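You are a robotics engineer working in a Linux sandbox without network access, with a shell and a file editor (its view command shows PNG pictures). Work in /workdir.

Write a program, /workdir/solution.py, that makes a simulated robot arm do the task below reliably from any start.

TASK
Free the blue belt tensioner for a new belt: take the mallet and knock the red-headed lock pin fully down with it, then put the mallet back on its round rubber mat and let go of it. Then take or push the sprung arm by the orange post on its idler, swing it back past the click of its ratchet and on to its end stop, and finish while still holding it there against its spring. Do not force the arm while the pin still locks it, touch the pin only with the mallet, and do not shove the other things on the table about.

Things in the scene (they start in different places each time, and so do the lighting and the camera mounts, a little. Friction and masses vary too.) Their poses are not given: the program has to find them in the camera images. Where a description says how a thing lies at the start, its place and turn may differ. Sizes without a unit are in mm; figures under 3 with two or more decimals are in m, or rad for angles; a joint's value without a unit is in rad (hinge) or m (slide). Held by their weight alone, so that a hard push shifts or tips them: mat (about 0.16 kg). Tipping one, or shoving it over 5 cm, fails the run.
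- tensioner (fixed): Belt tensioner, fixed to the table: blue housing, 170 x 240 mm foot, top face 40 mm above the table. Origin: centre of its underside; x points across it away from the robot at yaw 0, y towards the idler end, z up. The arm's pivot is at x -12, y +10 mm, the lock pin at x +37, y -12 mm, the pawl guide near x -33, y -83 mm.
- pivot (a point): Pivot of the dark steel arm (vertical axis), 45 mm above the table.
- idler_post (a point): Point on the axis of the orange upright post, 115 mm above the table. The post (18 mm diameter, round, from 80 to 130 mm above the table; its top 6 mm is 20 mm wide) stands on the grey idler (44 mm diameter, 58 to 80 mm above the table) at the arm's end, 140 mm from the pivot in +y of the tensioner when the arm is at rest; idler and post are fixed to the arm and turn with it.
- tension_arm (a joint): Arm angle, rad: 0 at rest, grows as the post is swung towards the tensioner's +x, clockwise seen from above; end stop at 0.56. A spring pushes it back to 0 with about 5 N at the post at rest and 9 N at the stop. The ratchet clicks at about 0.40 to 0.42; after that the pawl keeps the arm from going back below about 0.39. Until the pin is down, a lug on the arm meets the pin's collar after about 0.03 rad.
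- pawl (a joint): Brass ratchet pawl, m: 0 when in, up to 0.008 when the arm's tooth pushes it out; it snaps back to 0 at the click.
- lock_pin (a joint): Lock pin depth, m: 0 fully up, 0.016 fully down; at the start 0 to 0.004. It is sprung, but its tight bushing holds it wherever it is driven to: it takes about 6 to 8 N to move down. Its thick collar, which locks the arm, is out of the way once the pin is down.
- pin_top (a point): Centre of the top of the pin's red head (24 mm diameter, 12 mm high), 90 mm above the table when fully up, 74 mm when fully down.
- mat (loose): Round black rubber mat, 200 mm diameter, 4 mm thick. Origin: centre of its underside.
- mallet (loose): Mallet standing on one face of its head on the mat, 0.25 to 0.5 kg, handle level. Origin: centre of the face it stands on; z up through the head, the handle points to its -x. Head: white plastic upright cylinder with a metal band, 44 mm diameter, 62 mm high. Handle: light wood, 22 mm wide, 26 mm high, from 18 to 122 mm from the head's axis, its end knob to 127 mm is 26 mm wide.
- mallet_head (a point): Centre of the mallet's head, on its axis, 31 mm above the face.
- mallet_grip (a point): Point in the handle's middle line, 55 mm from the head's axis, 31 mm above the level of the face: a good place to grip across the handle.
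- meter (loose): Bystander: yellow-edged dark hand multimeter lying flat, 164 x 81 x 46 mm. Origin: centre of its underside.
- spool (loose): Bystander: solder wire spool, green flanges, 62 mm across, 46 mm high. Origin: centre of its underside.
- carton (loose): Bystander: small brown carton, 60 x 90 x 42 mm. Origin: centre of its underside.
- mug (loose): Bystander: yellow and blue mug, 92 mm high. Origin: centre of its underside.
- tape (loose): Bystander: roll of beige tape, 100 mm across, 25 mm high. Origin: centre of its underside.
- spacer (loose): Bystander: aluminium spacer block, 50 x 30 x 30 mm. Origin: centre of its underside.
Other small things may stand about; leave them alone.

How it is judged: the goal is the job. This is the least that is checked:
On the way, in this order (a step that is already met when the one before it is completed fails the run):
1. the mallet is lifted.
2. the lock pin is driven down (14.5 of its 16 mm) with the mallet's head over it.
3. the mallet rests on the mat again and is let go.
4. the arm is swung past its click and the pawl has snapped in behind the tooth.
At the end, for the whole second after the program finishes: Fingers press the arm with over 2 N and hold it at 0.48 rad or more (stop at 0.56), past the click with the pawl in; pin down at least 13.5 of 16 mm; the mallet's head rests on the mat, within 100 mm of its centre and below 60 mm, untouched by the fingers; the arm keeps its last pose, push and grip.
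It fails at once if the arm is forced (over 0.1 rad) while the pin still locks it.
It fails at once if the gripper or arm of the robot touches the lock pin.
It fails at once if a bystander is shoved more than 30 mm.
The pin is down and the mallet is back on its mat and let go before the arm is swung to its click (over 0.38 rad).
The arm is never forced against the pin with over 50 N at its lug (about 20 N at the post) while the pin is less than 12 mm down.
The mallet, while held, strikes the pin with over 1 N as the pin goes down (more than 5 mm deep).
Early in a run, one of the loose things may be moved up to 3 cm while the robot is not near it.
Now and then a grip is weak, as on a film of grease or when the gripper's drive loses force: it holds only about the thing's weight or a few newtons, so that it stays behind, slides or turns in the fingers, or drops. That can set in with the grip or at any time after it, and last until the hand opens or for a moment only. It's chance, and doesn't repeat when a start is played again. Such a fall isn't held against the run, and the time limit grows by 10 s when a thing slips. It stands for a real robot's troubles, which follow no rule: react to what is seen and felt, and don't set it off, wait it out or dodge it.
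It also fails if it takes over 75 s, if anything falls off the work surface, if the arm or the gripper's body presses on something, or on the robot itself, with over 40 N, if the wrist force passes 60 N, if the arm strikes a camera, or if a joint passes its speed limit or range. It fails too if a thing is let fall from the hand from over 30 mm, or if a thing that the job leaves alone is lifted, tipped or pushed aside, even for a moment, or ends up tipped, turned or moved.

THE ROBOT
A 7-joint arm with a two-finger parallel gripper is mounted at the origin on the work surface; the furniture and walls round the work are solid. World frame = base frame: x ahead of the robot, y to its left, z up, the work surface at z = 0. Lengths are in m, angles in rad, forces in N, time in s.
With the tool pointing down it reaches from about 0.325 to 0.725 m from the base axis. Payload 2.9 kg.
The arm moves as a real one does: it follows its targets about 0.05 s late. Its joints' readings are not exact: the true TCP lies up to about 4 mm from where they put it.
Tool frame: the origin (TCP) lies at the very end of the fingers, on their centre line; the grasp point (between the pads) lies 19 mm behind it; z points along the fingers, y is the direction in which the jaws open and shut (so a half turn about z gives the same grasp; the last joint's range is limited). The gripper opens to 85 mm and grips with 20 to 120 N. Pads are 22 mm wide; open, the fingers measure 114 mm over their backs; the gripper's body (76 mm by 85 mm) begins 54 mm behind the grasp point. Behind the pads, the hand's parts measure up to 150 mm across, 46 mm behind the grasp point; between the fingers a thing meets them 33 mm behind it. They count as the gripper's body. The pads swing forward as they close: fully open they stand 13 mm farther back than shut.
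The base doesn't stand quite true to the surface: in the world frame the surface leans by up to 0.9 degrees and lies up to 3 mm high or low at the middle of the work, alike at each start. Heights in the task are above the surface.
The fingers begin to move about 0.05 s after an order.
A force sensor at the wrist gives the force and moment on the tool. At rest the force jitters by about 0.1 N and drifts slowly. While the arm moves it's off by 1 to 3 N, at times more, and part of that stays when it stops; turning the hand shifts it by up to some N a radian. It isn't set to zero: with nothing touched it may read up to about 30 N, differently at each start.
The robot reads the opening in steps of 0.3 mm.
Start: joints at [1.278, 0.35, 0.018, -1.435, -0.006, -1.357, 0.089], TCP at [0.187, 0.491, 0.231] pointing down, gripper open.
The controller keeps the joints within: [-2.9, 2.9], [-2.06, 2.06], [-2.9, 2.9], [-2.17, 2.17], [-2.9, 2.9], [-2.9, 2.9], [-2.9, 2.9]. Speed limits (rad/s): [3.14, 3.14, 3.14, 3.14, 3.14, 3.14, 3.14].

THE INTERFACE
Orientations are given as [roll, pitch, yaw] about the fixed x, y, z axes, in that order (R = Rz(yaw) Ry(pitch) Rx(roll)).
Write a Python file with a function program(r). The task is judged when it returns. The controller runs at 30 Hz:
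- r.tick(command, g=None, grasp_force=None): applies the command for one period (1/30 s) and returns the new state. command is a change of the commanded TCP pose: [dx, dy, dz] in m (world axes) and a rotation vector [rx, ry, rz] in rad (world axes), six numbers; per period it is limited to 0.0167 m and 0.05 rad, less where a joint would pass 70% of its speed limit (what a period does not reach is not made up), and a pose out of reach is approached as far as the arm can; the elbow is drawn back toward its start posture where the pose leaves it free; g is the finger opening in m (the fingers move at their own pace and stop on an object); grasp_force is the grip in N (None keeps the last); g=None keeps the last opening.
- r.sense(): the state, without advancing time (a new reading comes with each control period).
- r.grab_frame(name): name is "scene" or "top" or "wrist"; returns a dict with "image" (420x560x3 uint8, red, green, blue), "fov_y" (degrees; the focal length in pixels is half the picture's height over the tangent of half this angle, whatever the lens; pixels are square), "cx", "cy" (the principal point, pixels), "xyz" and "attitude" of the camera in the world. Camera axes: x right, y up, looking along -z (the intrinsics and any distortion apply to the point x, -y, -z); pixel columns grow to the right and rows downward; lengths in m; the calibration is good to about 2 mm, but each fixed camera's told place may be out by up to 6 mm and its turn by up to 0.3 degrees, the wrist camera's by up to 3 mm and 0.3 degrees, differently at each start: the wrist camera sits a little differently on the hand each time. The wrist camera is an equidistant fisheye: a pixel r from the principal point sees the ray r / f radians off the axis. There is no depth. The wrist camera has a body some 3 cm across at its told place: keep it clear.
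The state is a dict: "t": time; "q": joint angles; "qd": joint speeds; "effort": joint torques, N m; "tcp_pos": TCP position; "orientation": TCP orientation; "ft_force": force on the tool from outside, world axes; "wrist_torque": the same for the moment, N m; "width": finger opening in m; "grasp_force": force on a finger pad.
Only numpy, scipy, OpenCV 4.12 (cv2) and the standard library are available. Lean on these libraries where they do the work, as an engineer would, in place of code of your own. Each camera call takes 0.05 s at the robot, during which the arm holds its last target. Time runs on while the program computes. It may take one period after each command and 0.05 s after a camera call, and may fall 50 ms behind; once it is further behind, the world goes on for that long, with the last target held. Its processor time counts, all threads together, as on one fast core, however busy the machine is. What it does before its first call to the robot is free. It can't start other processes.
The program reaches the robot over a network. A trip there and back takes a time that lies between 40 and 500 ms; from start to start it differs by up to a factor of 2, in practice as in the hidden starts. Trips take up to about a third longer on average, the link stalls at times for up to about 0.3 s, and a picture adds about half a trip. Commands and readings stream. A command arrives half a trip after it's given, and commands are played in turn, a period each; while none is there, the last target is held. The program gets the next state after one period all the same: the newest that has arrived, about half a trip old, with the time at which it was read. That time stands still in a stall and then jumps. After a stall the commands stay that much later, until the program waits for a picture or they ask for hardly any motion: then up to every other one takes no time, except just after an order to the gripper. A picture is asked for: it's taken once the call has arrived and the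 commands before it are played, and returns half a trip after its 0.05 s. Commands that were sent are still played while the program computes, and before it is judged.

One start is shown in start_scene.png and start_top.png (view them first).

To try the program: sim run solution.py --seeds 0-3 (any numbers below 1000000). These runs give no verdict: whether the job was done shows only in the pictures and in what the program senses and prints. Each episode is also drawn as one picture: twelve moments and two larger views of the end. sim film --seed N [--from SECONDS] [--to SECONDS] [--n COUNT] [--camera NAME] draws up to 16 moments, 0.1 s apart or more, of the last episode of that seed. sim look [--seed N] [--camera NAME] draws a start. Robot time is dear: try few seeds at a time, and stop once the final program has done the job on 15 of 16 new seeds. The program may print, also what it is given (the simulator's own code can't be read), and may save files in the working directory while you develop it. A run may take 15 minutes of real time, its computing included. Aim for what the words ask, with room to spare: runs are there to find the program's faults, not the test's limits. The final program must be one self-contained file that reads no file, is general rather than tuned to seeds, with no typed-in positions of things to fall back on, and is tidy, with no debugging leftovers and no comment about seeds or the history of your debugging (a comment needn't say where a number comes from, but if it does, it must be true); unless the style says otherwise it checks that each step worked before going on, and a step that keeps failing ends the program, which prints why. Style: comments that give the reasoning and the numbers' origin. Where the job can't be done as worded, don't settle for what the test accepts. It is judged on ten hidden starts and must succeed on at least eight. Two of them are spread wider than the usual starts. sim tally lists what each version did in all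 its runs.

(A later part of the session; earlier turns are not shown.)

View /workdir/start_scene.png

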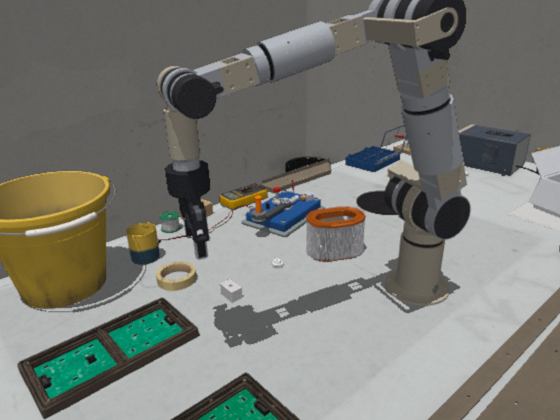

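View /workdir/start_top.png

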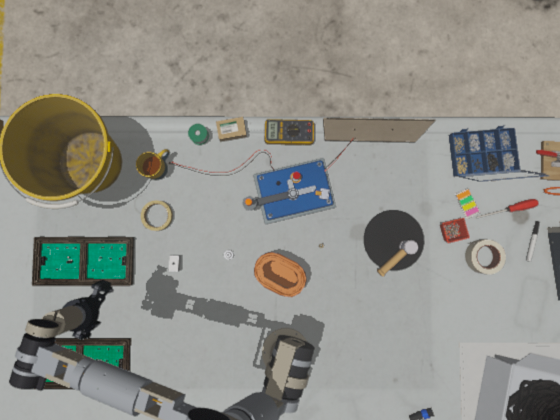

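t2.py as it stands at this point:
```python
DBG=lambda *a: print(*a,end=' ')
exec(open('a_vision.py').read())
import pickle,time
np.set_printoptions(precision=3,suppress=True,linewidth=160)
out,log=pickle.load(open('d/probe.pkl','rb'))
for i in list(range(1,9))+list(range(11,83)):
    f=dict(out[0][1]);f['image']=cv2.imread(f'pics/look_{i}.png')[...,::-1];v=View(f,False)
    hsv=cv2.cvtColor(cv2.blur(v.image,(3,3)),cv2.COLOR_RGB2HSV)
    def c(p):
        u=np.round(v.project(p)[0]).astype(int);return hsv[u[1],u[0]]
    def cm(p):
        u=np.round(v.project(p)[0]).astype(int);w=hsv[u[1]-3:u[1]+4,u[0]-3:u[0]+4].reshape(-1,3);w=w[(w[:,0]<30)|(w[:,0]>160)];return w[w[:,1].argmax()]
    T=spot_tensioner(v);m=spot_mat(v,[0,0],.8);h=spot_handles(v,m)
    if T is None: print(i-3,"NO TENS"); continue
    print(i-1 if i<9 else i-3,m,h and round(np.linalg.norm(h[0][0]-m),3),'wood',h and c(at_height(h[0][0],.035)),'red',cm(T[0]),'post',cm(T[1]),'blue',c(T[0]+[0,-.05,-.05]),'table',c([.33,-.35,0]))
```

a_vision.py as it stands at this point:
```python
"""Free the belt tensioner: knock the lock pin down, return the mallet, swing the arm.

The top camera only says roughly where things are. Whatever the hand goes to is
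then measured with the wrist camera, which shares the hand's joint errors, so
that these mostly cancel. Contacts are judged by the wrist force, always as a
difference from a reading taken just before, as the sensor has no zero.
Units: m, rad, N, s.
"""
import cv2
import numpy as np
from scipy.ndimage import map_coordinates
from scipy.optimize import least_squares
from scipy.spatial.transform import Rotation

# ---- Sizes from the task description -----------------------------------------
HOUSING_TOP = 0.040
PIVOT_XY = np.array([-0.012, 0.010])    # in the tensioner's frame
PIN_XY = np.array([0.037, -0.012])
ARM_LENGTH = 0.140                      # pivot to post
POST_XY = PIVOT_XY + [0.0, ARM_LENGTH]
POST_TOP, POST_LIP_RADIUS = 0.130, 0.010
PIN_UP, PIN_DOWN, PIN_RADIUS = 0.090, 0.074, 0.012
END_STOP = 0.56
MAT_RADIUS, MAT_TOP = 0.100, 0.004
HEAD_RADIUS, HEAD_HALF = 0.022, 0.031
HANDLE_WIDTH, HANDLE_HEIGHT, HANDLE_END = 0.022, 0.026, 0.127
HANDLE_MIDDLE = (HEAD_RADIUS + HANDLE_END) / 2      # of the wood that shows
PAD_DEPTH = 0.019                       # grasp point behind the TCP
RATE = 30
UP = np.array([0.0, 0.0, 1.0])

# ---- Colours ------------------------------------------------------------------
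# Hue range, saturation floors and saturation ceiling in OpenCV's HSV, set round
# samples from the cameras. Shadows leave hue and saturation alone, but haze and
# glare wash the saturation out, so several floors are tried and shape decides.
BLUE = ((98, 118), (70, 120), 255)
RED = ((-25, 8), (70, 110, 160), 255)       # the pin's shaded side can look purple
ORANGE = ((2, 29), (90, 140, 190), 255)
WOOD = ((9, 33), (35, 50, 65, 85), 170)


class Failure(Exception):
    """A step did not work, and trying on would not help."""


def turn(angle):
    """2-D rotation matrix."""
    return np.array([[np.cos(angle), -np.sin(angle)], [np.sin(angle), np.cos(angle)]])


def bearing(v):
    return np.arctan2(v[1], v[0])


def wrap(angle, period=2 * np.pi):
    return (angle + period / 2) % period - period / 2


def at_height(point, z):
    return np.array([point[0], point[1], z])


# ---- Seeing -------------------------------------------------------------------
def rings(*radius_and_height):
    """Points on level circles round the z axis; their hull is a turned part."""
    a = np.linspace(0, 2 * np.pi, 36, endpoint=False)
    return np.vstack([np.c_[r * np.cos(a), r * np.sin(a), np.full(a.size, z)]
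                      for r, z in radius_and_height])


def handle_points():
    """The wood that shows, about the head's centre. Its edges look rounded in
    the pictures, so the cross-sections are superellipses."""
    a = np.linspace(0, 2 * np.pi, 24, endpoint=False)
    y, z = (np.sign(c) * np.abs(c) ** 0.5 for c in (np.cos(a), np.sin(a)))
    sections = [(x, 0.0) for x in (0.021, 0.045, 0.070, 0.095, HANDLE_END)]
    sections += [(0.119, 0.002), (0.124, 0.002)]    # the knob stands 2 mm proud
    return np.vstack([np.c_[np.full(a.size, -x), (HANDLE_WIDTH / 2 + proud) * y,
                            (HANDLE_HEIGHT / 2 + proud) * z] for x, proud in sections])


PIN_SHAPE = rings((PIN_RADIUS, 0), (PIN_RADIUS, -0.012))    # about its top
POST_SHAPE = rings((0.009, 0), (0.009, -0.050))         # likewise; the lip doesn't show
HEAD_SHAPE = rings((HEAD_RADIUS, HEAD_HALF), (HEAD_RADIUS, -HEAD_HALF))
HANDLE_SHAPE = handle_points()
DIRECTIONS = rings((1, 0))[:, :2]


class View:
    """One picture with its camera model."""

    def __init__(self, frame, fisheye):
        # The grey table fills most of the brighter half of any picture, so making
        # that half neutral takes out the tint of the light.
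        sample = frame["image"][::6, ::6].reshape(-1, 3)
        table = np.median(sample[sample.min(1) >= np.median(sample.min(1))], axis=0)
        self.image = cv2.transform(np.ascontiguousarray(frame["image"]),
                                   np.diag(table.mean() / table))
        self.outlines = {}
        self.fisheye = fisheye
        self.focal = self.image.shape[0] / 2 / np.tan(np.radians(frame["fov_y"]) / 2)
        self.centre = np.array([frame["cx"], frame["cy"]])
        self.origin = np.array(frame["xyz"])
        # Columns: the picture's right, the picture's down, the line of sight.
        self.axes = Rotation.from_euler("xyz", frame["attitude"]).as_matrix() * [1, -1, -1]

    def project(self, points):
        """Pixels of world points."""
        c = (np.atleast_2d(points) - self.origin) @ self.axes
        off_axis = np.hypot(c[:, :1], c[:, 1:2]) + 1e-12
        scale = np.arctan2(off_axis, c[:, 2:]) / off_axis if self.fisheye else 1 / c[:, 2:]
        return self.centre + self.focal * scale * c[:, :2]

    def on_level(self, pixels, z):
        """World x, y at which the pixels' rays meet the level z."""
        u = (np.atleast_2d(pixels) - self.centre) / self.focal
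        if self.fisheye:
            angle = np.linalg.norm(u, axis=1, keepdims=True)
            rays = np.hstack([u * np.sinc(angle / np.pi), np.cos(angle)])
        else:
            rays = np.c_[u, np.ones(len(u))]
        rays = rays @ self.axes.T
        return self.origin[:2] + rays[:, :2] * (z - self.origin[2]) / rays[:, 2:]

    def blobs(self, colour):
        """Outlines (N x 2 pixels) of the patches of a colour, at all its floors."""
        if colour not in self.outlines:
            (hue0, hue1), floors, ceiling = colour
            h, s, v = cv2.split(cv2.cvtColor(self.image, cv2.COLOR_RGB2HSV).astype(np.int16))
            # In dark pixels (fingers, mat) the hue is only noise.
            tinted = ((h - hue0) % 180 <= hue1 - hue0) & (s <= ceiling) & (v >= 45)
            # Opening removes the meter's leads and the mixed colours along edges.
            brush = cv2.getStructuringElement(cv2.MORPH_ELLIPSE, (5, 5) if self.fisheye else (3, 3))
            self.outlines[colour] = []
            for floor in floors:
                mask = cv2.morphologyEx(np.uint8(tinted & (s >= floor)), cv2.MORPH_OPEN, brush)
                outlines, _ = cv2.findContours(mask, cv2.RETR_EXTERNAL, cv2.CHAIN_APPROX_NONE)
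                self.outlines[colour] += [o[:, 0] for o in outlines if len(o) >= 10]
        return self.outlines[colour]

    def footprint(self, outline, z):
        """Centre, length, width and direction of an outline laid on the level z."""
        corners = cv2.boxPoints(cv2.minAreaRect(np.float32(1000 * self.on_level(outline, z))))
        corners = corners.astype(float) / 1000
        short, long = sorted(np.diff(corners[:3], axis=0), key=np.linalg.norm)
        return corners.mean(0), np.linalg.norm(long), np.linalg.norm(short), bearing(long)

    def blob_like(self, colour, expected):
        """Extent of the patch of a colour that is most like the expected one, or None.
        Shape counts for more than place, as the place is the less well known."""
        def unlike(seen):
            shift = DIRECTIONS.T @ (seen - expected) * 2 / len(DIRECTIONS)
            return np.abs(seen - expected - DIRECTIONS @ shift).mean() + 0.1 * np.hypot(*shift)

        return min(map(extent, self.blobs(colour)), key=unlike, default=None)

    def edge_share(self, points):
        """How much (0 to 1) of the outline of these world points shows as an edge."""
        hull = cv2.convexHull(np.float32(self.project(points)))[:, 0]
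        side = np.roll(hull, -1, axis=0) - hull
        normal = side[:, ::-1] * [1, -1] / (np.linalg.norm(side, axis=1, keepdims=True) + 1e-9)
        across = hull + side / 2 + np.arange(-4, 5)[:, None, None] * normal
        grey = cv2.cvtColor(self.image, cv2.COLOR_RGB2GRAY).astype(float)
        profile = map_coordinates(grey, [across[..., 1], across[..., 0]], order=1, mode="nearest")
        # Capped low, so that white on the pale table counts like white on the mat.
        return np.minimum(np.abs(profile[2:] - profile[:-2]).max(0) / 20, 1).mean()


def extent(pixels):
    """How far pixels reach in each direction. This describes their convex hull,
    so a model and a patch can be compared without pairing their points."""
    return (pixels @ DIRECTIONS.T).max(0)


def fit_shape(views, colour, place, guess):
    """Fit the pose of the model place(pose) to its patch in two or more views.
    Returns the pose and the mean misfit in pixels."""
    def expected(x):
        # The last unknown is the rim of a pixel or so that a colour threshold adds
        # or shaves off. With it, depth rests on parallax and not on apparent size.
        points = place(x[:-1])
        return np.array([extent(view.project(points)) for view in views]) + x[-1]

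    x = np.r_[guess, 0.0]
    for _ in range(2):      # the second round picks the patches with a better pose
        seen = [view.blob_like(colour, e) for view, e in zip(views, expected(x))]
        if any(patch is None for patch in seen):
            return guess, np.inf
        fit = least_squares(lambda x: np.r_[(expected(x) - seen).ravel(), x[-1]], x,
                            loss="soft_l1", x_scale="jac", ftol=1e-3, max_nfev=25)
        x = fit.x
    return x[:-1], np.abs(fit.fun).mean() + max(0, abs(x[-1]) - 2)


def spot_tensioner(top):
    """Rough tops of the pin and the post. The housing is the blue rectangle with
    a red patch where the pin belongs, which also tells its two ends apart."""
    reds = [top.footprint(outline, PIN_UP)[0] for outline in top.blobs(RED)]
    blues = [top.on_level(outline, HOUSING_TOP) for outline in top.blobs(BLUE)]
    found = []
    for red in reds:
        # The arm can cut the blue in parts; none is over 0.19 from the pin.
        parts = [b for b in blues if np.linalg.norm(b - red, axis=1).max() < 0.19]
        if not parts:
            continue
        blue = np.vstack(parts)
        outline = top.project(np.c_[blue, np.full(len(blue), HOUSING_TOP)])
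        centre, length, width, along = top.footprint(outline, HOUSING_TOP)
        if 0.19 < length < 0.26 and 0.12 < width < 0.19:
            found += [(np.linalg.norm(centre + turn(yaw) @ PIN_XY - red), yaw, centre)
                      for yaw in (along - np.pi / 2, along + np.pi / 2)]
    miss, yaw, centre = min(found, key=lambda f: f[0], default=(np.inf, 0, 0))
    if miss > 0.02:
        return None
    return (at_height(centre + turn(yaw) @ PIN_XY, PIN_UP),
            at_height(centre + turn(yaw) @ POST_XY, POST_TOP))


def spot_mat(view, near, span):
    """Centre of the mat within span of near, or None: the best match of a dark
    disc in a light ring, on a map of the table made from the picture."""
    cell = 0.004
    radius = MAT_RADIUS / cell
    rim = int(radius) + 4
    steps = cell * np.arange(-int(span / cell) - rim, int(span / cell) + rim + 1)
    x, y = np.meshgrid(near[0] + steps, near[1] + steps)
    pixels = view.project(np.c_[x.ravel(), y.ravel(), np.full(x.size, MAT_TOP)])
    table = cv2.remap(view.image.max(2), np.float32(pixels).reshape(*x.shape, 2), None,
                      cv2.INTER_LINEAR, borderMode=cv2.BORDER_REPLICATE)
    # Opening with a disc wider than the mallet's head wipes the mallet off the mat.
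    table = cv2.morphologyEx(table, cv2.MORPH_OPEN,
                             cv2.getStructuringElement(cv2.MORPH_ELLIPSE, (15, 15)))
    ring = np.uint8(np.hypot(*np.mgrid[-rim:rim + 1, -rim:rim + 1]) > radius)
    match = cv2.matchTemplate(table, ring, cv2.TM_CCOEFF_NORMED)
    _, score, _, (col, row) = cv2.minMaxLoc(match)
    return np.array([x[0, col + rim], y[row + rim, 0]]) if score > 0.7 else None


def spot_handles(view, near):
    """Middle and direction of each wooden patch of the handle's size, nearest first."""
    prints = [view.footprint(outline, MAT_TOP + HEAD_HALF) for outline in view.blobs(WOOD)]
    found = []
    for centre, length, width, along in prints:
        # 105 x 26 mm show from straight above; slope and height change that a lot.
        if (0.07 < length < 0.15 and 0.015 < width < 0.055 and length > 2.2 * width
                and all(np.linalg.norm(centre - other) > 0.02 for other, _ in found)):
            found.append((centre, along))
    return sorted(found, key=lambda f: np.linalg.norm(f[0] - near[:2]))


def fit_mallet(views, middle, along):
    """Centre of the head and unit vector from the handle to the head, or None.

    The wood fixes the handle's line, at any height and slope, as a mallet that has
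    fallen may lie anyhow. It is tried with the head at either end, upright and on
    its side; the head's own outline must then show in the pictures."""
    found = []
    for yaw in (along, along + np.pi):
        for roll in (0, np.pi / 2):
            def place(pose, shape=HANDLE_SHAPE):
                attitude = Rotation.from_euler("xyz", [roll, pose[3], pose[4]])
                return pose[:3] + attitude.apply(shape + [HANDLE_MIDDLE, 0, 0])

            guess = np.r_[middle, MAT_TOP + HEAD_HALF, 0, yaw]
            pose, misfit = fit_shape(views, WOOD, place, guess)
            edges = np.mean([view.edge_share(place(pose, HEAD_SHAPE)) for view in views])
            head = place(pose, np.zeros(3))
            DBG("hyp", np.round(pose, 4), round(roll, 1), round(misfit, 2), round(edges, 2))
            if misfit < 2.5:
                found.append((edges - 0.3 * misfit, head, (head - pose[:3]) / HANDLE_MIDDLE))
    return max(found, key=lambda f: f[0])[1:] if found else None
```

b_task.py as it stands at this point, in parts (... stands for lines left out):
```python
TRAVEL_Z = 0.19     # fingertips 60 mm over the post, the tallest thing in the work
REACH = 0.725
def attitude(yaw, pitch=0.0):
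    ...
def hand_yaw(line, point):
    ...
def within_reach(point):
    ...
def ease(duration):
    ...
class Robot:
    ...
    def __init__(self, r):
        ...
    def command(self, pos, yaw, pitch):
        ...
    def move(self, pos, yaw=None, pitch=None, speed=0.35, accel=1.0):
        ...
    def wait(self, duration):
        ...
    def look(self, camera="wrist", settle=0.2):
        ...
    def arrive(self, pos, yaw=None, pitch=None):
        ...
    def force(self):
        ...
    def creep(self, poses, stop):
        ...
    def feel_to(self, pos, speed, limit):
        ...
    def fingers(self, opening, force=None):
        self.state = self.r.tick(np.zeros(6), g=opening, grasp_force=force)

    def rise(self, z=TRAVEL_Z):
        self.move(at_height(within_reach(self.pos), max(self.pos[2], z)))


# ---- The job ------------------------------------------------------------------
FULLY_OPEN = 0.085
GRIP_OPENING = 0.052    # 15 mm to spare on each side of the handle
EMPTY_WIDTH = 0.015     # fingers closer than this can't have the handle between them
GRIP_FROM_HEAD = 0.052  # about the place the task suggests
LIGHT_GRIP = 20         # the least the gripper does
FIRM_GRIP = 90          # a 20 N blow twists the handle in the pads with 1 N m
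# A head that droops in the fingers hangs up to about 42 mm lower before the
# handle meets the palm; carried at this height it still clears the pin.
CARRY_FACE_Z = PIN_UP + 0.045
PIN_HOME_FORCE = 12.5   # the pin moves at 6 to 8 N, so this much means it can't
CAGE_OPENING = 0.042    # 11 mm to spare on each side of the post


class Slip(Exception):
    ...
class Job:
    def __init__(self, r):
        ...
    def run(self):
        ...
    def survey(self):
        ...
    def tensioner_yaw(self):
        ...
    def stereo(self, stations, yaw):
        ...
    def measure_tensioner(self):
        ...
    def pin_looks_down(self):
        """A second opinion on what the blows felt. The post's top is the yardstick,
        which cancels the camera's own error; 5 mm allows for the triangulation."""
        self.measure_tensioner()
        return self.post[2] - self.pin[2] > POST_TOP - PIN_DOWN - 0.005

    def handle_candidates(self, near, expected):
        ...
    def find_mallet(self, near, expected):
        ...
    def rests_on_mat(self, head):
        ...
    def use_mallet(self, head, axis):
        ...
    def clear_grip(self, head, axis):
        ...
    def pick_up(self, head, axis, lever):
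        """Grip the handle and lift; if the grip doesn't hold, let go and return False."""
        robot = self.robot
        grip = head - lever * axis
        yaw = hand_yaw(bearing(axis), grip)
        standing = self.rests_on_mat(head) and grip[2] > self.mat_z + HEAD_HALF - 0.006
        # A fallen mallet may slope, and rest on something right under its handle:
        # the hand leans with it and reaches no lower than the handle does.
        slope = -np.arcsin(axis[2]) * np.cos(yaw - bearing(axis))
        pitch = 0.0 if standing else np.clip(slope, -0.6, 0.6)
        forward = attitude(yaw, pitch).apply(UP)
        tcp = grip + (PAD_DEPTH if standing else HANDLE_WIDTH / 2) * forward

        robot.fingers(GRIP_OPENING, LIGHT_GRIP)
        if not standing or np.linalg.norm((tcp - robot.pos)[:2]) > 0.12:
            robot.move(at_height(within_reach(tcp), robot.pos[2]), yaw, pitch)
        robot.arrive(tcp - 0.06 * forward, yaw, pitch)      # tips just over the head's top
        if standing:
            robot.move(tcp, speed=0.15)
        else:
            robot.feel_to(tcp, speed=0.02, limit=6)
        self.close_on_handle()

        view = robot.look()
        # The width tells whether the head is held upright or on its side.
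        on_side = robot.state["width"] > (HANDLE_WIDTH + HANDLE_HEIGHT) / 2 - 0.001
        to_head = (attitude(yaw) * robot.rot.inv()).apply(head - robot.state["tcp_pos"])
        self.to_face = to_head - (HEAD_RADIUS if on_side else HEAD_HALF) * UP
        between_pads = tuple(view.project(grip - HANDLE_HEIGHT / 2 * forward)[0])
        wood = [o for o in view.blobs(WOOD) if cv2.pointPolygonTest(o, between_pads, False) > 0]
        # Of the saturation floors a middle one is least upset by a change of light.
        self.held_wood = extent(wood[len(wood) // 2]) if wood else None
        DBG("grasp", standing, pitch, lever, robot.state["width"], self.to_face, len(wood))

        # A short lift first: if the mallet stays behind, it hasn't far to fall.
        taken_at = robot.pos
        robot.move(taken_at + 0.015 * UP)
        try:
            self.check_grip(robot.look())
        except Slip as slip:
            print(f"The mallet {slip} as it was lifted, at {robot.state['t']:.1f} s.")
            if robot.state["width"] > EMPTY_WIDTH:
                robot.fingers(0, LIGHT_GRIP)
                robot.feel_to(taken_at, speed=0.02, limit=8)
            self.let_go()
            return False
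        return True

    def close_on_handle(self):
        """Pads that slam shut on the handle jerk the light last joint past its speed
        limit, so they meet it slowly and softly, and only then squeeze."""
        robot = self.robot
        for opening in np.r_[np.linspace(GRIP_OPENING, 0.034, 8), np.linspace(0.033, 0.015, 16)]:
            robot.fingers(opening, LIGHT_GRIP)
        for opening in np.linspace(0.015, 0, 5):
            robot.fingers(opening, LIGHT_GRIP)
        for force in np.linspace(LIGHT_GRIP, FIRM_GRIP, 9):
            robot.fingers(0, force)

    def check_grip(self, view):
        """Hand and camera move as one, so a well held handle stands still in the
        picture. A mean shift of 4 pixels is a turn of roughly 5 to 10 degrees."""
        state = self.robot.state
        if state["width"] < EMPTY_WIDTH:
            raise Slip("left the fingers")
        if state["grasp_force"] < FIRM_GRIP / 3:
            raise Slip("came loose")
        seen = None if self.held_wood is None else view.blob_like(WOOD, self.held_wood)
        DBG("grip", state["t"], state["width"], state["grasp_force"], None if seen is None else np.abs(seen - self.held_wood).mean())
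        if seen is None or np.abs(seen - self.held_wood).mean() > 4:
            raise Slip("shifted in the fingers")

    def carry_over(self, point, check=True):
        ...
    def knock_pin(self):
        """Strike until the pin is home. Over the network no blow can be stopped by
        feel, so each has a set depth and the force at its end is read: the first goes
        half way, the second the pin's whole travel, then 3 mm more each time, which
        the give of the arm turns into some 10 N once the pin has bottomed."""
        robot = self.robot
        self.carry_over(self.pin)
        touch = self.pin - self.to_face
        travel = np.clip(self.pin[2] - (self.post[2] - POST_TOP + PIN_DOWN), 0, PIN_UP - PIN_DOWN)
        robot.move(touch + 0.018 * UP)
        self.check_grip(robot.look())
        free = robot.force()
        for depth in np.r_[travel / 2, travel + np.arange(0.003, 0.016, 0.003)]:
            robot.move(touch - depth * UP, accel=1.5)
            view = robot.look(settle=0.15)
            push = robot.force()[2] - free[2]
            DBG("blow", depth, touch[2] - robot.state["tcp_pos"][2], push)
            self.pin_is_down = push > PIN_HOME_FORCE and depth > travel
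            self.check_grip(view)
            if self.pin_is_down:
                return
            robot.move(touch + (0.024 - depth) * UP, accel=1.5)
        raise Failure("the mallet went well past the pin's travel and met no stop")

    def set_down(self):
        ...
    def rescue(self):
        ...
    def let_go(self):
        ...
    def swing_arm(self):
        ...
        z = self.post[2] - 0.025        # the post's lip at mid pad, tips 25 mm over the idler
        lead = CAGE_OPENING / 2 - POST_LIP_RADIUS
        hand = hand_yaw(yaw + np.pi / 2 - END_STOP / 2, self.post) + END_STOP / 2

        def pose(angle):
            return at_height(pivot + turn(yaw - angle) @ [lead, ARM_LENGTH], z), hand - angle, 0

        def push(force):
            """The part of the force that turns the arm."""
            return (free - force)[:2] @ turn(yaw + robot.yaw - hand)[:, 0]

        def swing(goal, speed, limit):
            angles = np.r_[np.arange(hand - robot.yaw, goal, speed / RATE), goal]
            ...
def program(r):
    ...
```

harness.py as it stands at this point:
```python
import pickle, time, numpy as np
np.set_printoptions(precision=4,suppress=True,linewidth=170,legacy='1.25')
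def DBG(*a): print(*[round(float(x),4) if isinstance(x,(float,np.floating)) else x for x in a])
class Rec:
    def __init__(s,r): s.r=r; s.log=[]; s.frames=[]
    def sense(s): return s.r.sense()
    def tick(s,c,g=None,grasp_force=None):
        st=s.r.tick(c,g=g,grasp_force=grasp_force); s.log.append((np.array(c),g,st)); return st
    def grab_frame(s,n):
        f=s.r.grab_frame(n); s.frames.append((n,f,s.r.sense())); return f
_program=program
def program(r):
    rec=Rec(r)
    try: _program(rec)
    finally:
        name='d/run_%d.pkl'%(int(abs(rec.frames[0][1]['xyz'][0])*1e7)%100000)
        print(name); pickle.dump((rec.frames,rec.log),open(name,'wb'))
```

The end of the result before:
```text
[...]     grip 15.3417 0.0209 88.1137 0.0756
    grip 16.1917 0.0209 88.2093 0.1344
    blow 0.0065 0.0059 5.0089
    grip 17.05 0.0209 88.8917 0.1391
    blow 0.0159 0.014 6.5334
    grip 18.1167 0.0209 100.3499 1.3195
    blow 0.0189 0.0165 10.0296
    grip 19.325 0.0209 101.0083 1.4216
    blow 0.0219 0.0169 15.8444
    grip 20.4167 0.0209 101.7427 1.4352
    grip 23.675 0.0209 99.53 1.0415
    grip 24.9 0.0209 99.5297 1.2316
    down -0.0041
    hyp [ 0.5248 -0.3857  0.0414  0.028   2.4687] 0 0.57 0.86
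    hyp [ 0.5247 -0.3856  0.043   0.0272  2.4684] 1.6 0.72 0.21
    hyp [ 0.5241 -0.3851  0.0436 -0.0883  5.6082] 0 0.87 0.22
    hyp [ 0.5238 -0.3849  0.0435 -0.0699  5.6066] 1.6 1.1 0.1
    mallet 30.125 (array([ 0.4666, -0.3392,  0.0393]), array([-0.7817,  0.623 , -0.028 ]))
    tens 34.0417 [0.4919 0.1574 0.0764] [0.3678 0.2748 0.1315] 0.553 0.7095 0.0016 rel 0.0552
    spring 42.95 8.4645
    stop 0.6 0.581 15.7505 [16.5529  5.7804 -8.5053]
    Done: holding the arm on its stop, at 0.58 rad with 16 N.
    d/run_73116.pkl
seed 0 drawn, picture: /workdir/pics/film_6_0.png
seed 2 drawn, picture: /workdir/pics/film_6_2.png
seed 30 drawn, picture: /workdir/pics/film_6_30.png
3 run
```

```bash
cd /workdir; cat > tr.py <<'E'
import pickle,sys,numpy as np
np.set_printoptions(precision=3,suppress=True,linewidth=200)
F,L=pickle.load(open(f'd/run_{sys.argv[1]}.pkl','rb'))
Q=np.abs([s['qd'] for c,g,s in L]);print(Q.max(0),[L[i][2]['t'] for i in Q.argmax(0)])
for c,g,s in L:
    if float(sys.argv[2])<s['t']<float(sys.argv[3]): print(s['t'],g,round(s['width'],4),round(s['grasp_force'],1),s['tcp_pos']*1000,s['qd'][4:],s['ft_force'],s['wrist_torque'])
E
python3 tr.py 73116 17.3 18.3;python3 tr.py 73116 10.1 11.2
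```

View /workdir/pics/film_6_30.png

```text
[0.715 0.434 0.368 0.709 0.253 0.509 3.356] [4.8583, 5.1667, 1.1333, 5.325, 17.8, 27.7167, 17.8]
17.35 None 0.0209 88.1 [536.514 120.487 102.034] [ 0.006 -0.359 -0.249] [  5.085 -14.629  12.657] [ 0.553 -0.494 -0.543]
17.3667 None 0.0209 88.1 [536.493 120.363 104.361] [ 0.013 -0.314 -0.341] [  4.871 -14.366  12.981] [ 0.561 -0.481 -0.514]
17.4 None 0.0209 88.2 [537.425 120.337 108.873] [-0.006 -0.16   0.014] [  5.167 -13.834  14.62 ] [ 0.583 -0.512 -0.519]
17.425 None 0.0209 88.2 [538.596 120.512 111.727] [ 0.002 -0.069 -0.001] [  5.763 -14.508  15.249] [ 0.553 -0.544 -0.518]
17.45 None 0.0209 88.2 [539.891 120.838 113.911] [-0.001  0.02   0.018] [  5.682 -14.737  15.355] [ 0.603 -0.524 -0.531]
17.5167 None 0.0209 88.2 [540.963 121.352 116.065] [ 0.036  0.011 -0.119] [  6.964 -13.913  15.159] [ 0.712 -0.71  -0.622]
17.5417 None 0.0209 88.3 [540.566 121.429 115.536] [ 0.027  0.037 -0.086] [  5.376 -14.639  13.213] [ 0.56  -0.486 -0.533]
17.575 None 0.0209 88.3 [540.648 121.604 115.1  ] [ 0.     0.179 -0.29 ] [  3.395 -14.706  15.93 ] [ 0.585 -0.229 -0.518]
17.6083 None 0.0209 88.3 [542.299 121.977 113.522] [0.029 0.384 0.026] [  6.413 -16.485  18.486] [ 0.418 -0.537 -0.526]
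17.6417 None 0.0209 88.3 [544.03  122.793 109.427] [-0.013  0.488  0.013] [  6.703 -14.259  14.812] [ 0.649 -0.626 -0.532]
17.6833 None 0.0209 88.0 [543.99  123.138 102.948] [ 0.033  0.327 -0.115] [  6.566 -14.508  13.565] [ 0.759 -0.651 -0.688]
17.7 None 0.0209 88.2 [543.684 123.135 100.425] [ 0.01  0.28 -0.14] [  6.17  -15.072  13.753] [ 0.564 -0.523 -0.531]
17.7417 None 0.0209 89.2 [543.07  123.09   94.888] [0.02  0.152 0.047] [  6.454 -15.192  19.229] [ 0.827 -0.267 -0.542]
17.775 None 0.0209 89.0 [542.746 122.798  92.266] [-0.082  0.054  0.305] [  5.189 -13.249  18.73 ] [ 0.568 -0.477 -0.532]
17.8 None 0.0209 99.8 [542.134 122.582  90.876] [ 0.253 -0.02   3.356] [ -0.406 -16.635  14.769] [ 1.327 -0.551 -0.375]
18.0167 None 0.0209 100.3 [542.735 121.912  88.462] [-0.001  0.023  0.041] [  6.57  -14.938  20.985] [ 0.81  -0.382 -0.558]
18.0583 None 0.0209 100.3 [542.445 121.75   87.965] [ 0.003 -0.002  0.157] [  6.901 -15.108  20.414] [ 0.748 -0.481 -0.551]
18.0917 None 0.0209 100.4 [542.299 121.593  87.618] [ 0.008  0.025 -0.002] [  6.557 -14.326  20.403] [ 0.858 -0.49  -0.577]
18.1167 None 0.0209 100.3 [542.304 121.549  87.413] [-0.001  0.01   0.004] [  6.844 -13.856  20.454] [ 0.944 -0.488 -0.596]
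18.1167 None 0.0209 100.3 [542.304 121.549  87.413] [-0.001  0.01   0.004] [  6.844 -13.856  20.454] [ 0.944 -0.488 -0.596]
18.1167 None 0.0209 100.3 [542.304 121.549  87.413] [-0.001  0.01   0.004] [  6.844 -13.856  20.454] [ 0.944 -0.488 -0.596]
18.1167 None 0.0209 100.3 [542.304 121.549  87.413] [-0.001  0.01   0.004] [  6.844 -13.856  20.454] [ 0.944 -0.488 -0.596]
18.1167 None 0.0209 100.3 [542.304 121.549  87.413] [-0.001  0.01   0.004] [  6.844 -13.856  20.454] [ 0.944 -0.488 -0.596]
18.2917 None 0.0209 100.3 [541.722 121.484  86.397] [ 0.004 -0.001 -0.018] [  7.09  -14.503  20.5  ] [ 0.885 -0.55  -0.586]
[0.715 0.434 0.368 0.709 0.253 0.509 3.356] [4.8583, 5.1667, 1.1333, 5.325, 17.8, 27.7167, 17.8]
10.125 0.0162 0.0224 6.3 [ 567.216 -408.437   18.777] [-0.041  0.009  0.011] [  5.364 -16.124  19.084] [ 0.481 -0.266 -0.447]
10.1583 0.015 0.0221 20.0 [ 567.094 -408.619   18.84 ] [-0.005  0.     0.005] [  5.648 -15.43   19.529] [ 0.521 -0.239 -0.468]
10.1833 0.015 0.0221 19.8 [ 567.041 -408.597   18.942] [-0.019 -0.001  0.006] [  5.22  -15.468  18.776] [ 0.498 -0.217 -0.471]
10.2167 0.01125 0.0221 20.1 [ 567.029 -408.53    19.008] [-0.027  0.001  0.011] [  5.113 -15.843  18.228] [ 0.386 -0.236 -0.435]
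10.2667 0.0075 0.0221 19.9 [ 567.018 -408.447   19.112] [-0.014  0.003  0.02 ] [  5.09  -15.752  17.004] [ 0.377 -0.242 -0.447]
10.2917 0.00375 0.0221 19.8 [ 567.066 -408.345   19.145] [-0.012  0.005  0.021] [  5.206 -15.681  16.3  ] [ 0.396 -0.27  -0.465]
10.325 0.0 0.0221 19.5 [ 567.201 -408.129   19.194] [-0.011  0.005  0.024] [  5.305 -15.438  15.808] [ 0.43  -0.323 -0.46 ]
10.3667 0 0.0221 19.4 [ 567.498 -407.745   19.304] [-0.01   0.006  0.021] [  5.257 -15.356  15.08 ] [ 0.498 -0.356 -0.484]
10.3917 0 0.0218 19.4 [ 567.72  -407.501   19.346] [-0.01   0.01   0.018] [  5.595 -15.073  15.082] [ 0.551 -0.404 -0.495]
10.4333 0 0.0218 19.5 [ 568.154 -407.215   19.461] [-0.013  0.021  0.016] [  5.284 -14.91   14.532] [ 0.594 -0.435 -0.508]
10.4583 0 0.0218 19.7 [ 568.285 -407.228   19.605] [-0.02   0.01   0.146] [  4.788 -14.938  14.782] [ 0.522 -0.471 -0.479]
10.4917 0 0.0215 31.1 [ 568.489 -407.096   19.786] [-0.014 -0.012  0.084] [  6.029 -14.769  13.746] [ 0.561 -0.603 -0.54 ]
10.5167 0 0.0215 38.0 [ 568.565 -407.034   19.896] [-0.02  -0.     0.014] [  5.895 -14.619  13.553] [ 0.564 -0.599 -0.534]
10.5583 0 0.0215 46.6 [ 568.668 -406.974   20.074] [-0.027 -0.006 -0.014] [  5.794 -14.647  13.434] [ 0.599 -0.585 -0.517]
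10.6 0 0.0212 54.8 [ 568.693 -407.099   20.307] [-0.024 -0.002  0.009] [  5.87  -14.695  13.645] [ 0.601 -0.566 -0.545]
10.625 0 0.0212 63.0 [ 568.684 -407.229   20.462] [-0.027 -0.    -0.002] [  5.77  -14.659  13.407] [ 0.589 -0.561 -0.529]
10.6583 None 0.0212 71.2 [ 568.658 -407.383   20.639] [-0.025  0.001  0.006] [  5.716 -14.773  13.619] [ 0.563 -0.573 -0.529]
10.7 None 0.0209 79.5 [ 568.652 -407.572   20.888] [-0.022 -0.005  0.007] [  5.853 -14.629  13.734] [ 0.583 -0.555 -0.53 ]
10.7167 None 0.0209 88.5 [ 568.63  -407.644   20.961] [-0.021  0.001  0.007] [  5.652 -14.668  13.766] [ 0.578 -0.56  -0.531]
10.75 None 0.0209 87.8 [ 568.607 -407.728   21.062] [-0.023  0.002  0.009] [  5.796 -14.593  13.681] [ 0.569 -0.558 -0.534]
10.7917 None 0.0209 87.8 [ 568.607 -407.793   21.179] [-0.021  0.001  0.006] [  5.714 -14.57   13.538] [ 0.583 -0.548 -0.538]
10.8167 None 0.0209 87.8 [ 568.607 -407.835   21.239] [-0.019 -0.002  0.008] [  5.505 -14.611  13.81 ] [ 0.574 -0.553 -0.532]
11.0917 None 0.0209 87.8 [ 568.492 -408.135   21.518] [0.    0.001 0.001] [  5.878 -14.692  13.555] [ 0.581 -0.559 -0.534]
11.1167 None 0.0209 87.8 [ 568.494 -408.132   21.529] [-0.003 -0.001  0.   ] [  5.554 -14.581  13.63 ] [ 0.584 -0.548 -0.541]
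11.1583 None 0.0209 87.8 [ 568.5   -408.134   21.54 ] [-0.001 -0.    -0.001] [  5.892 -14.608  13.511] [ 0.584 -0.545 -0.53 ]
11.1833 None 0.0209 87.8 [ 568.507 -408.144   21.556] [-0.022 -0.    -0.002] [  5.763 -14.663  13.463] [ 0.589 -0.548 -0.531]
```

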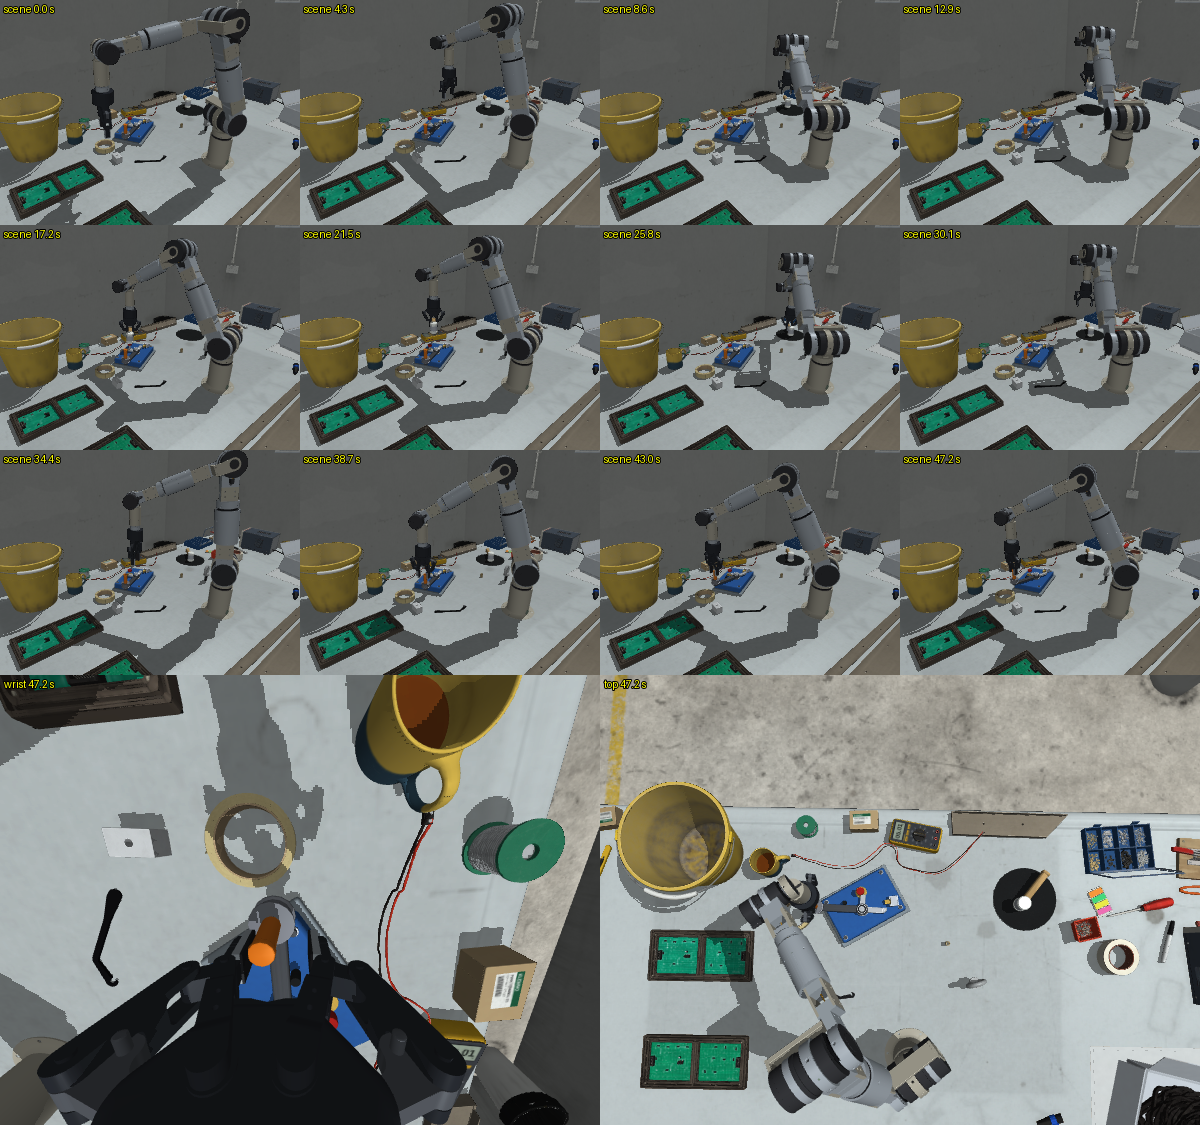

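```bash
cd /workdir; python3 tr.py 7738 34.3 44 | awk 'NR%4==0{printf "%s:%s  ",$1,$4}'; echo; python3 tr.py 71038 38.3 40.5 | awk '{printf "%s ",$4}'; echo
python3 - <<'E'
s=open('a_vision.py').read()
s=s.replace('''            head = place(pose, np.zeros(3))
''','''            if roll == 0 and abs(pose[3]) < 0.06:   # level, as far as the fit can tell
                pose[3] = 0
            head = place(pose, np.zeros(3))
''').replace("if misfit < 2.5:","if misfit < 2.5 and edges > 0.45:")
open('a_vision.py','w').write(s)
s=open('b_task.py').read()
def R(a,b):
    global s
    assert a in s,a
    s=s.replace(a,b)
def rep(a,b,new):
    global s
    i=s.index(a); j=s.index(b,i); s=s[:i]+new+s[j:]
R("GRIP_FROM_HEAD = 0.052","GRIP_FROM_HEAD = 0.050")
R("FIRM_GRIP = 90          # a 20 N blow twists the handle in the pads with 1 N m\n","""# Enough for the twist of a blow (15 N on a 50 mm lever). From about 90 N on, a
# small shift of the handle in the pads can jerk the last joint past its speed limit.
FIRM_GRIP = 50
""")
R("5 mm allows for the triangulation.","the line is drawn at half the travel.")
R("POST_TOP - PIN_DOWN - 0.005","POST_TOP - (PIN_UP + PIN_DOWN) / 2")
R("""        self.close_on_handle()

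        view = robot.look()
""","""        tcp_at_bite, view = self.close_on_handle()

""")
R('head - robot.state["tcp_pos"])','head - tcp_at_bite)')
rep('    def close_on_handle','    def check_grip','''    def close_on_handle(self):
        """Pads that slam shut jerk the light last joint, so they meet the handle
        slowly and softly, and only then squeeze. Returns where the TCP was when they
        took hold (the arm is still settling then) and the picture afterwards."""
        robot = self.robot
        openings = np.r_[np.linspace(GRIP_OPENING, 0.034, 8), np.linspace(0.033, 0.015, 16),
                         np.linspace(0.012, 0, 5)]
        states = [robot.fingers(opening, LIGHT_GRIP) for opening in openings]
        states += [robot.fingers(0, force) for force in np.linspace(LIGHT_GRIP, FIRM_GRIP, 7)]
        view = robot.look(settle=0.1)
        bite = next((s for s in states if s["grasp_force"] > 0.75 * LIGHT_GRIP), robot.state)
        return bite["tcp_pos"], view

''')
R("""g=opening, grasp_force=force)
""","""g=opening, grasp_force=force)
        return self.state
""")
R("robot.move(touch - depth * UP, accel=1.5)","robot.move(touch - depth * UP)")
R("(0.024 - depth) * UP, accel=1.5)","(0.024 - depth) * UP, accel=0.6)")
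rep('        def push(force)','def program','''        def push(state):
            """The grip reading is the mean of both pads, and only one is loaded. Unlike
            the wrist force it does not shift as the hand turns."""
            return 2 * state["grasp_force"]

        def swing(goal, speed, limit, wrist_limit):
            """Turn towards goal at speed (rad/s); says whether resistance stopped it."""
            angles = np.r_[np.arange(hand - robot.yaw, goal, speed / RATE), goal]
            return robot.creep(map(pose, angles), lambda state: push(state) > limit
                               or np.linalg.norm(state["ft_force"] - free) > wrist_limit)

        robot.fingers(CAGE_OPENING, FIRM_GRIP)
        robot.arrive(self.post + 0.025 * UP, hand, 0)
        robot.move(at_height(self.post, z), speed=0.1)
        robot.look()
        free = robot.force()

        # Slowly past the place where the lug would meet the pin (0.03 rad). The
        # spring alone gives about 5 N here, and 20 N would be forcing it.
        robot.move(*pose(0), speed=0.04)
        if swing(0.10, speed=0.05, limit=10, wrist_limit=17):
            robot.move(at_height(self.post, z), hand, accel=2.0)
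            robot.rise()
            return False
        # Briskly over the click, to just short of the stop.
        if swing(END_STOP - 0.05, speed=0.25, limit=25, wrist_limit=35):
            raise Failure("the tensioner's arm jams before its end stop")
        robot.look()
        spring = push(robot.state)
        DBG("spring", robot.state["t"], spring)
        if spring < 3:
            raise Failure("the finger has lost the post")

        # The stop is found by feel, since the robot gives a few millimetres under the
        # spring. A few newtons more than the spring's, at rest, keep the arm on it.
        for extra in (3, 4, 5):
            swing(END_STOP + 0.15, speed=0.06, limit=spring + extra, wrist_limit=35)
            robot.look(settle=0.3)
            force = push(robot.state)
            angle = wrap(yaw + bearing([lead, ARM_LENGTH])
                         - bearing(robot.state["tcp_pos"][:2] - pivot))
            DBG("stop", hand - robot.yaw, angle, force, free - robot.force())
            if force > spring + 2 and angle > END_STOP - 0.05:
                print(f"Done: holding the arm on its stop, at {angle:.2f} rad with {force:.0f} N.")
                return True
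        raise Failure("the end stop of the tensioner's arm can't be felt")


''')
open('b_task.py','w').write(s)
E
cat a_vision.py b_task.py harness.py > dev.py; sim run dev.py --seeds 30,41,42,70 | grep -v hyp
```

```text
34.375:0.0  34.3917:0.0  34.6417:0.0  34.775:0.0  34.9:0.0  35.05:1.3  35.175:2.4  35.3167:2.7  35.4417:2.7  35.5833:2.7  35.7167:2.7  35.8417:2.8  35.9833:2.8  36.1083:2.8  36.25:2.8  36.375:2.8  36.5:2.9  36.6417:2.9  36.7833:2.9  36.8917:2.9  37.05:3.2  37.1833:3.7  37.3083:3.4  37.45:3.5  37.5583:3.5  37.7167:3.6  37.8333:3.7  37.9667:3.8  38.1167:3.8  38.2417:3.9  38.375:4.1  38.5167:4.1  38.6333:4.0  39.075:4.1  39.2083:4.2  39.35:4.2  39.475:4.2  39.6083:4.2  39.75:4.2  39.8833:4.2  40.0167:4.2  40.15:4.2  40.2917:4.3  40.4167:4.3  40.5417:4.3  40.6833:4.3  40.8167:4.3  40.9417:4.4  41.0583:4.4  41.2167:4.4  41.35:4.4  41.4667:4.4  41.6083:4.9  41.75:5.5  41.8833:6.1  42.0167:6.4  42.1583:6.4  42.4833:6.4  
0.731 3.2 3.3 3.4 3.5 3.5 3.5 3.5 3.6 3.6 3.6 3.7 3.3 3.3 3.3 3.4 3.4 3.4 3.4 3.4 3.4 3.4 3.5 3.5 3.5 3.5 3.6 3.6 3.6 3.6 3.6 3.7 3.7 3.7 3.6 3.6 3.7 3.7 3.7 3.8 3.8 3.8 3.9 3.9 3.9 4.0 4.0 4.0 4.1 3.8 3.9 3.9 3.9 3.9 4.0 
seed 30: ran (44.56 s)
  peaks (forces smoothed over 0.04 s; joint_speed as a share of its limit): {'wrist_N': 20.8, 'joint_speed': 0.4}
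  printed:
    tens 3.3333 [0.4917 0.1578 0.0884] [0.3674 0.2752 0.1315] 0.5128 0.6498 0.0017 rel 0.0431
    mallet 7.4417 (array([ 0.5234, -0.3739,  0.0407]), array([-0.7855,  0.6189,  0.    ]))
    grasp True 0.0 0.05 0.0215 [-0.0421  0.0335 -0.0095] 4
    grip 11.6333 0.0215 49.4912 0.0536
    grip 15.1917 0.0215 49.6083 0.0594
    grip 16.025 0.0215 49.5648 0.1177
    blow 0.0065 0.0057 5.9177
    grip 16.9667 0.0215 50.4398 0.1997
    blow 0.0159 0.0117 15.5738
    grip 18.4417 0.0215 51.671 0.3275
    grip 21.7167 0.0215 49.4926 0.4322
    grip 22.95 0.0215 49.5037 0.407
    down -0.0001
    mallet 27.85 (array([ 0.4686, -0.3408,  0.0426]), array([-0.7794,  0.6265,  0.    ]))
    tens 32.1833 [0.4919 0.1574 0.0764] [0.3679 0.2748 0.1319] 0.504 0.6794 0.0015 rel 0.0555
    spring 40.9 8.4152
    stop 0.6 0.5807 16.0116 [16.093   5.4869 -8.1676]
    Done: holding the arm on its stop, at 0.58 rad with 16 N.
    d/run_73116.pkl
seed 41: ran (52.46 s)
  peaks (forces smoothed over 0.04 s; joint_speed as a share of its limit): {'wrist_N': 21.44, 'joint_speed': 0.41}
  printed:
    tens 3.9167 [0.5305 0.0699 0.0941] [0.4507 0.2211 0.1336] 0.6236 0.5885 0.0017 rel 0.0395
    mallet 6.8917 (array([ 0.4784, -0.2465,  0.0414]), array([-0.9735, -0.2285,  0.    ]))
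    grasp True 0.0 0.05 0.0218 [-0.0519 -0.0103 -0.0104] 4
    grip 11.25 0.0215 20.9283 6.911
    The mallet shifted in the fingers as it was lifted, at 11.2 s.
    mallet 16.0167 (array([ 0.4802, -0.2491,  0.0419]), array([-0.9768, -0.2143,  0.    ]))
    grasp True 0.0 0.05 0.0212 [-0.053  -0.0097 -0.0121] 4
    grip 20.3417 0.0212 48.8741 0.2653
    grip 23.0667 0.0212 48.8916 0.3313
    grip 23.9 0.0212 48.8981 0.3701
    blow 0.008 0.0073 5.5923
    grip 24.9167 0.0212 49.6044 0.4221
    blow 0.019 0.0157 11.1228
    grip 26.4333 0.0212 50.3293 0.5619
    blow 0.022 0.0162 17.099
    grip 27.7667 0.0212 50.0898 0.7179
    grip 30.55 0.0212 49.0849 0.4311
    grip 31.85 0.0212 49.1075 0.6624
    down -0.0005
    mallet 36.85 (array([ 0.4975, -0.2795,  0.0428]), array([-0.9813, -0.1922,  0.    ]))
    tens 40.675 [0.5304 0.0698 0.0796] [0.4507 0.2211 0.134 ] 0.5687 0.7323 0.0017 rel 0.0544
    spring 49.1083 8.3929
    stop 0.58 0.5641 15.37 [18.0571  3.3111 -8.8466]
    Done: holding the arm on its stop, at 0.56 rad with 15 N.
    d/run_3145.pkl
seed 42: ran (49.09 s)
  peaks (forces smoothed over 0.04 s; joint_speed as a share of its limit): {'wrist_N': 19.41, 'joint_speed': 0.41}
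  printed:
    tens 3.6 [0.5661 0.1496 0.0917] [0.4283 0.2501 0.1323] 0.3378 0.6422 0.0013 rel 0.0406
    mallet 6.9833 (array([ 0.3809, -0.2951,  0.0434]), array([-0.6028, -0.7979,  0.    ]))
    grasp True 0.0 0.05 0.0212 [-0.0333 -0.0388 -0.0107] 4
    grip 11.3833 0.0212 49.7524 0.0638
    grip 14.725 0.0212 49.746 0.0828
    grip 15.5333 0.0212 49.744 0.1003
    blow 0.0077 0.0071 6.395
    grip 16.6 0.0212 50.5509 0.1484
    blow 0.0184 0.0134 13.4453
    grip 17.975 0.0212 51.6599 0.1837
    grip 21.65 0.0212 49.7993 0.284
    grip 22.8333 0.0212 49.7668 0.3217
    down 0.0001
    mallet 31.5917 (array([ 0.3603, -0.3789,  0.0432]), array([-0.6166, -0.7873,  0.    ]))
    tens 36.825 [0.5662 0.1496 0.0781] [0.4283 0.2502 0.132 ] 0.4167 0.6938 0.0014 rel 0.0539
    spring 45.6 8.3551
    stop 0.594 0.5795 15.399 [14.0922  7.5942 -7.3873]
    Done: holding the arm on its stop, at 0.58 rad with 15 N.
    d/run_39747.pkl
seed 70: ran (41.35 s)
  peaks (forces smoothed over 0.04 s; joint_speed as a share of its limit): {'wrist_N': 21.91, 'joint_speed': 0.63}
  printed:
    tens 3.7667 [0.5185 0.0641 0.0939] [0.4277 0.2086 0.134 ] 0.6862 0.8941 0.0014 rel 0.0402
    mallet 6.6833 (array([ 0.4613, -0.198 ,  0.042 ]), array([-0.4456, -0.8952,  0.    ]))
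    grasp True 0.0 0.05 0.0212 [-0.0258 -0.0432 -0.0111] 4
    grip 10.9 0.0212 49.2008 0.0024
    grip 13.325 0.0212 49.2136 0.1477
    grip 14.2667 0.0212 49.2175 0.0746
    blow 0.0079 0.0072 4.9851
    grip 15.2167 0.0212 49.9348 0.0774
    blow 0.0188 0.0149 12.73
    grip 16.6 0.0212 51.0106 0.2079
    grip 19.1917 0.0212 49.2337 0.3812
    grip 20.4 0.0212 49.2736 0.5638
    down 0.0001
    mallet 25.425 (array([ 0.4073, -0.2631,  0.0442]), array([-0.4571, -0.8894,  0.    ]))
    tens 28.8583 [0.5186 0.064  0.0784] [0.4278 0.2086 0.134 ] 0.7575 0.9159 0.0015 rel 0.0556
    spring 37.5917 8.3483
    stop 0.6 0.5792 16.1545 [ 17.2231   2.853  -10.4932]
    Done: holding the arm on its stop, at 0.58 rad with 16 N.
    d/run_95768.pkl
seed 30 drawn, picture: /workdir/pics/film_10_30.png
seed 41 drawn, picture: /workdir/pics/film_10_41.png
seed 42 drawn, picture: /workdir/pics/film_10_42.png
seed 70 drawn, picture: /workdir/pics/film_10_70.png
4 run
```

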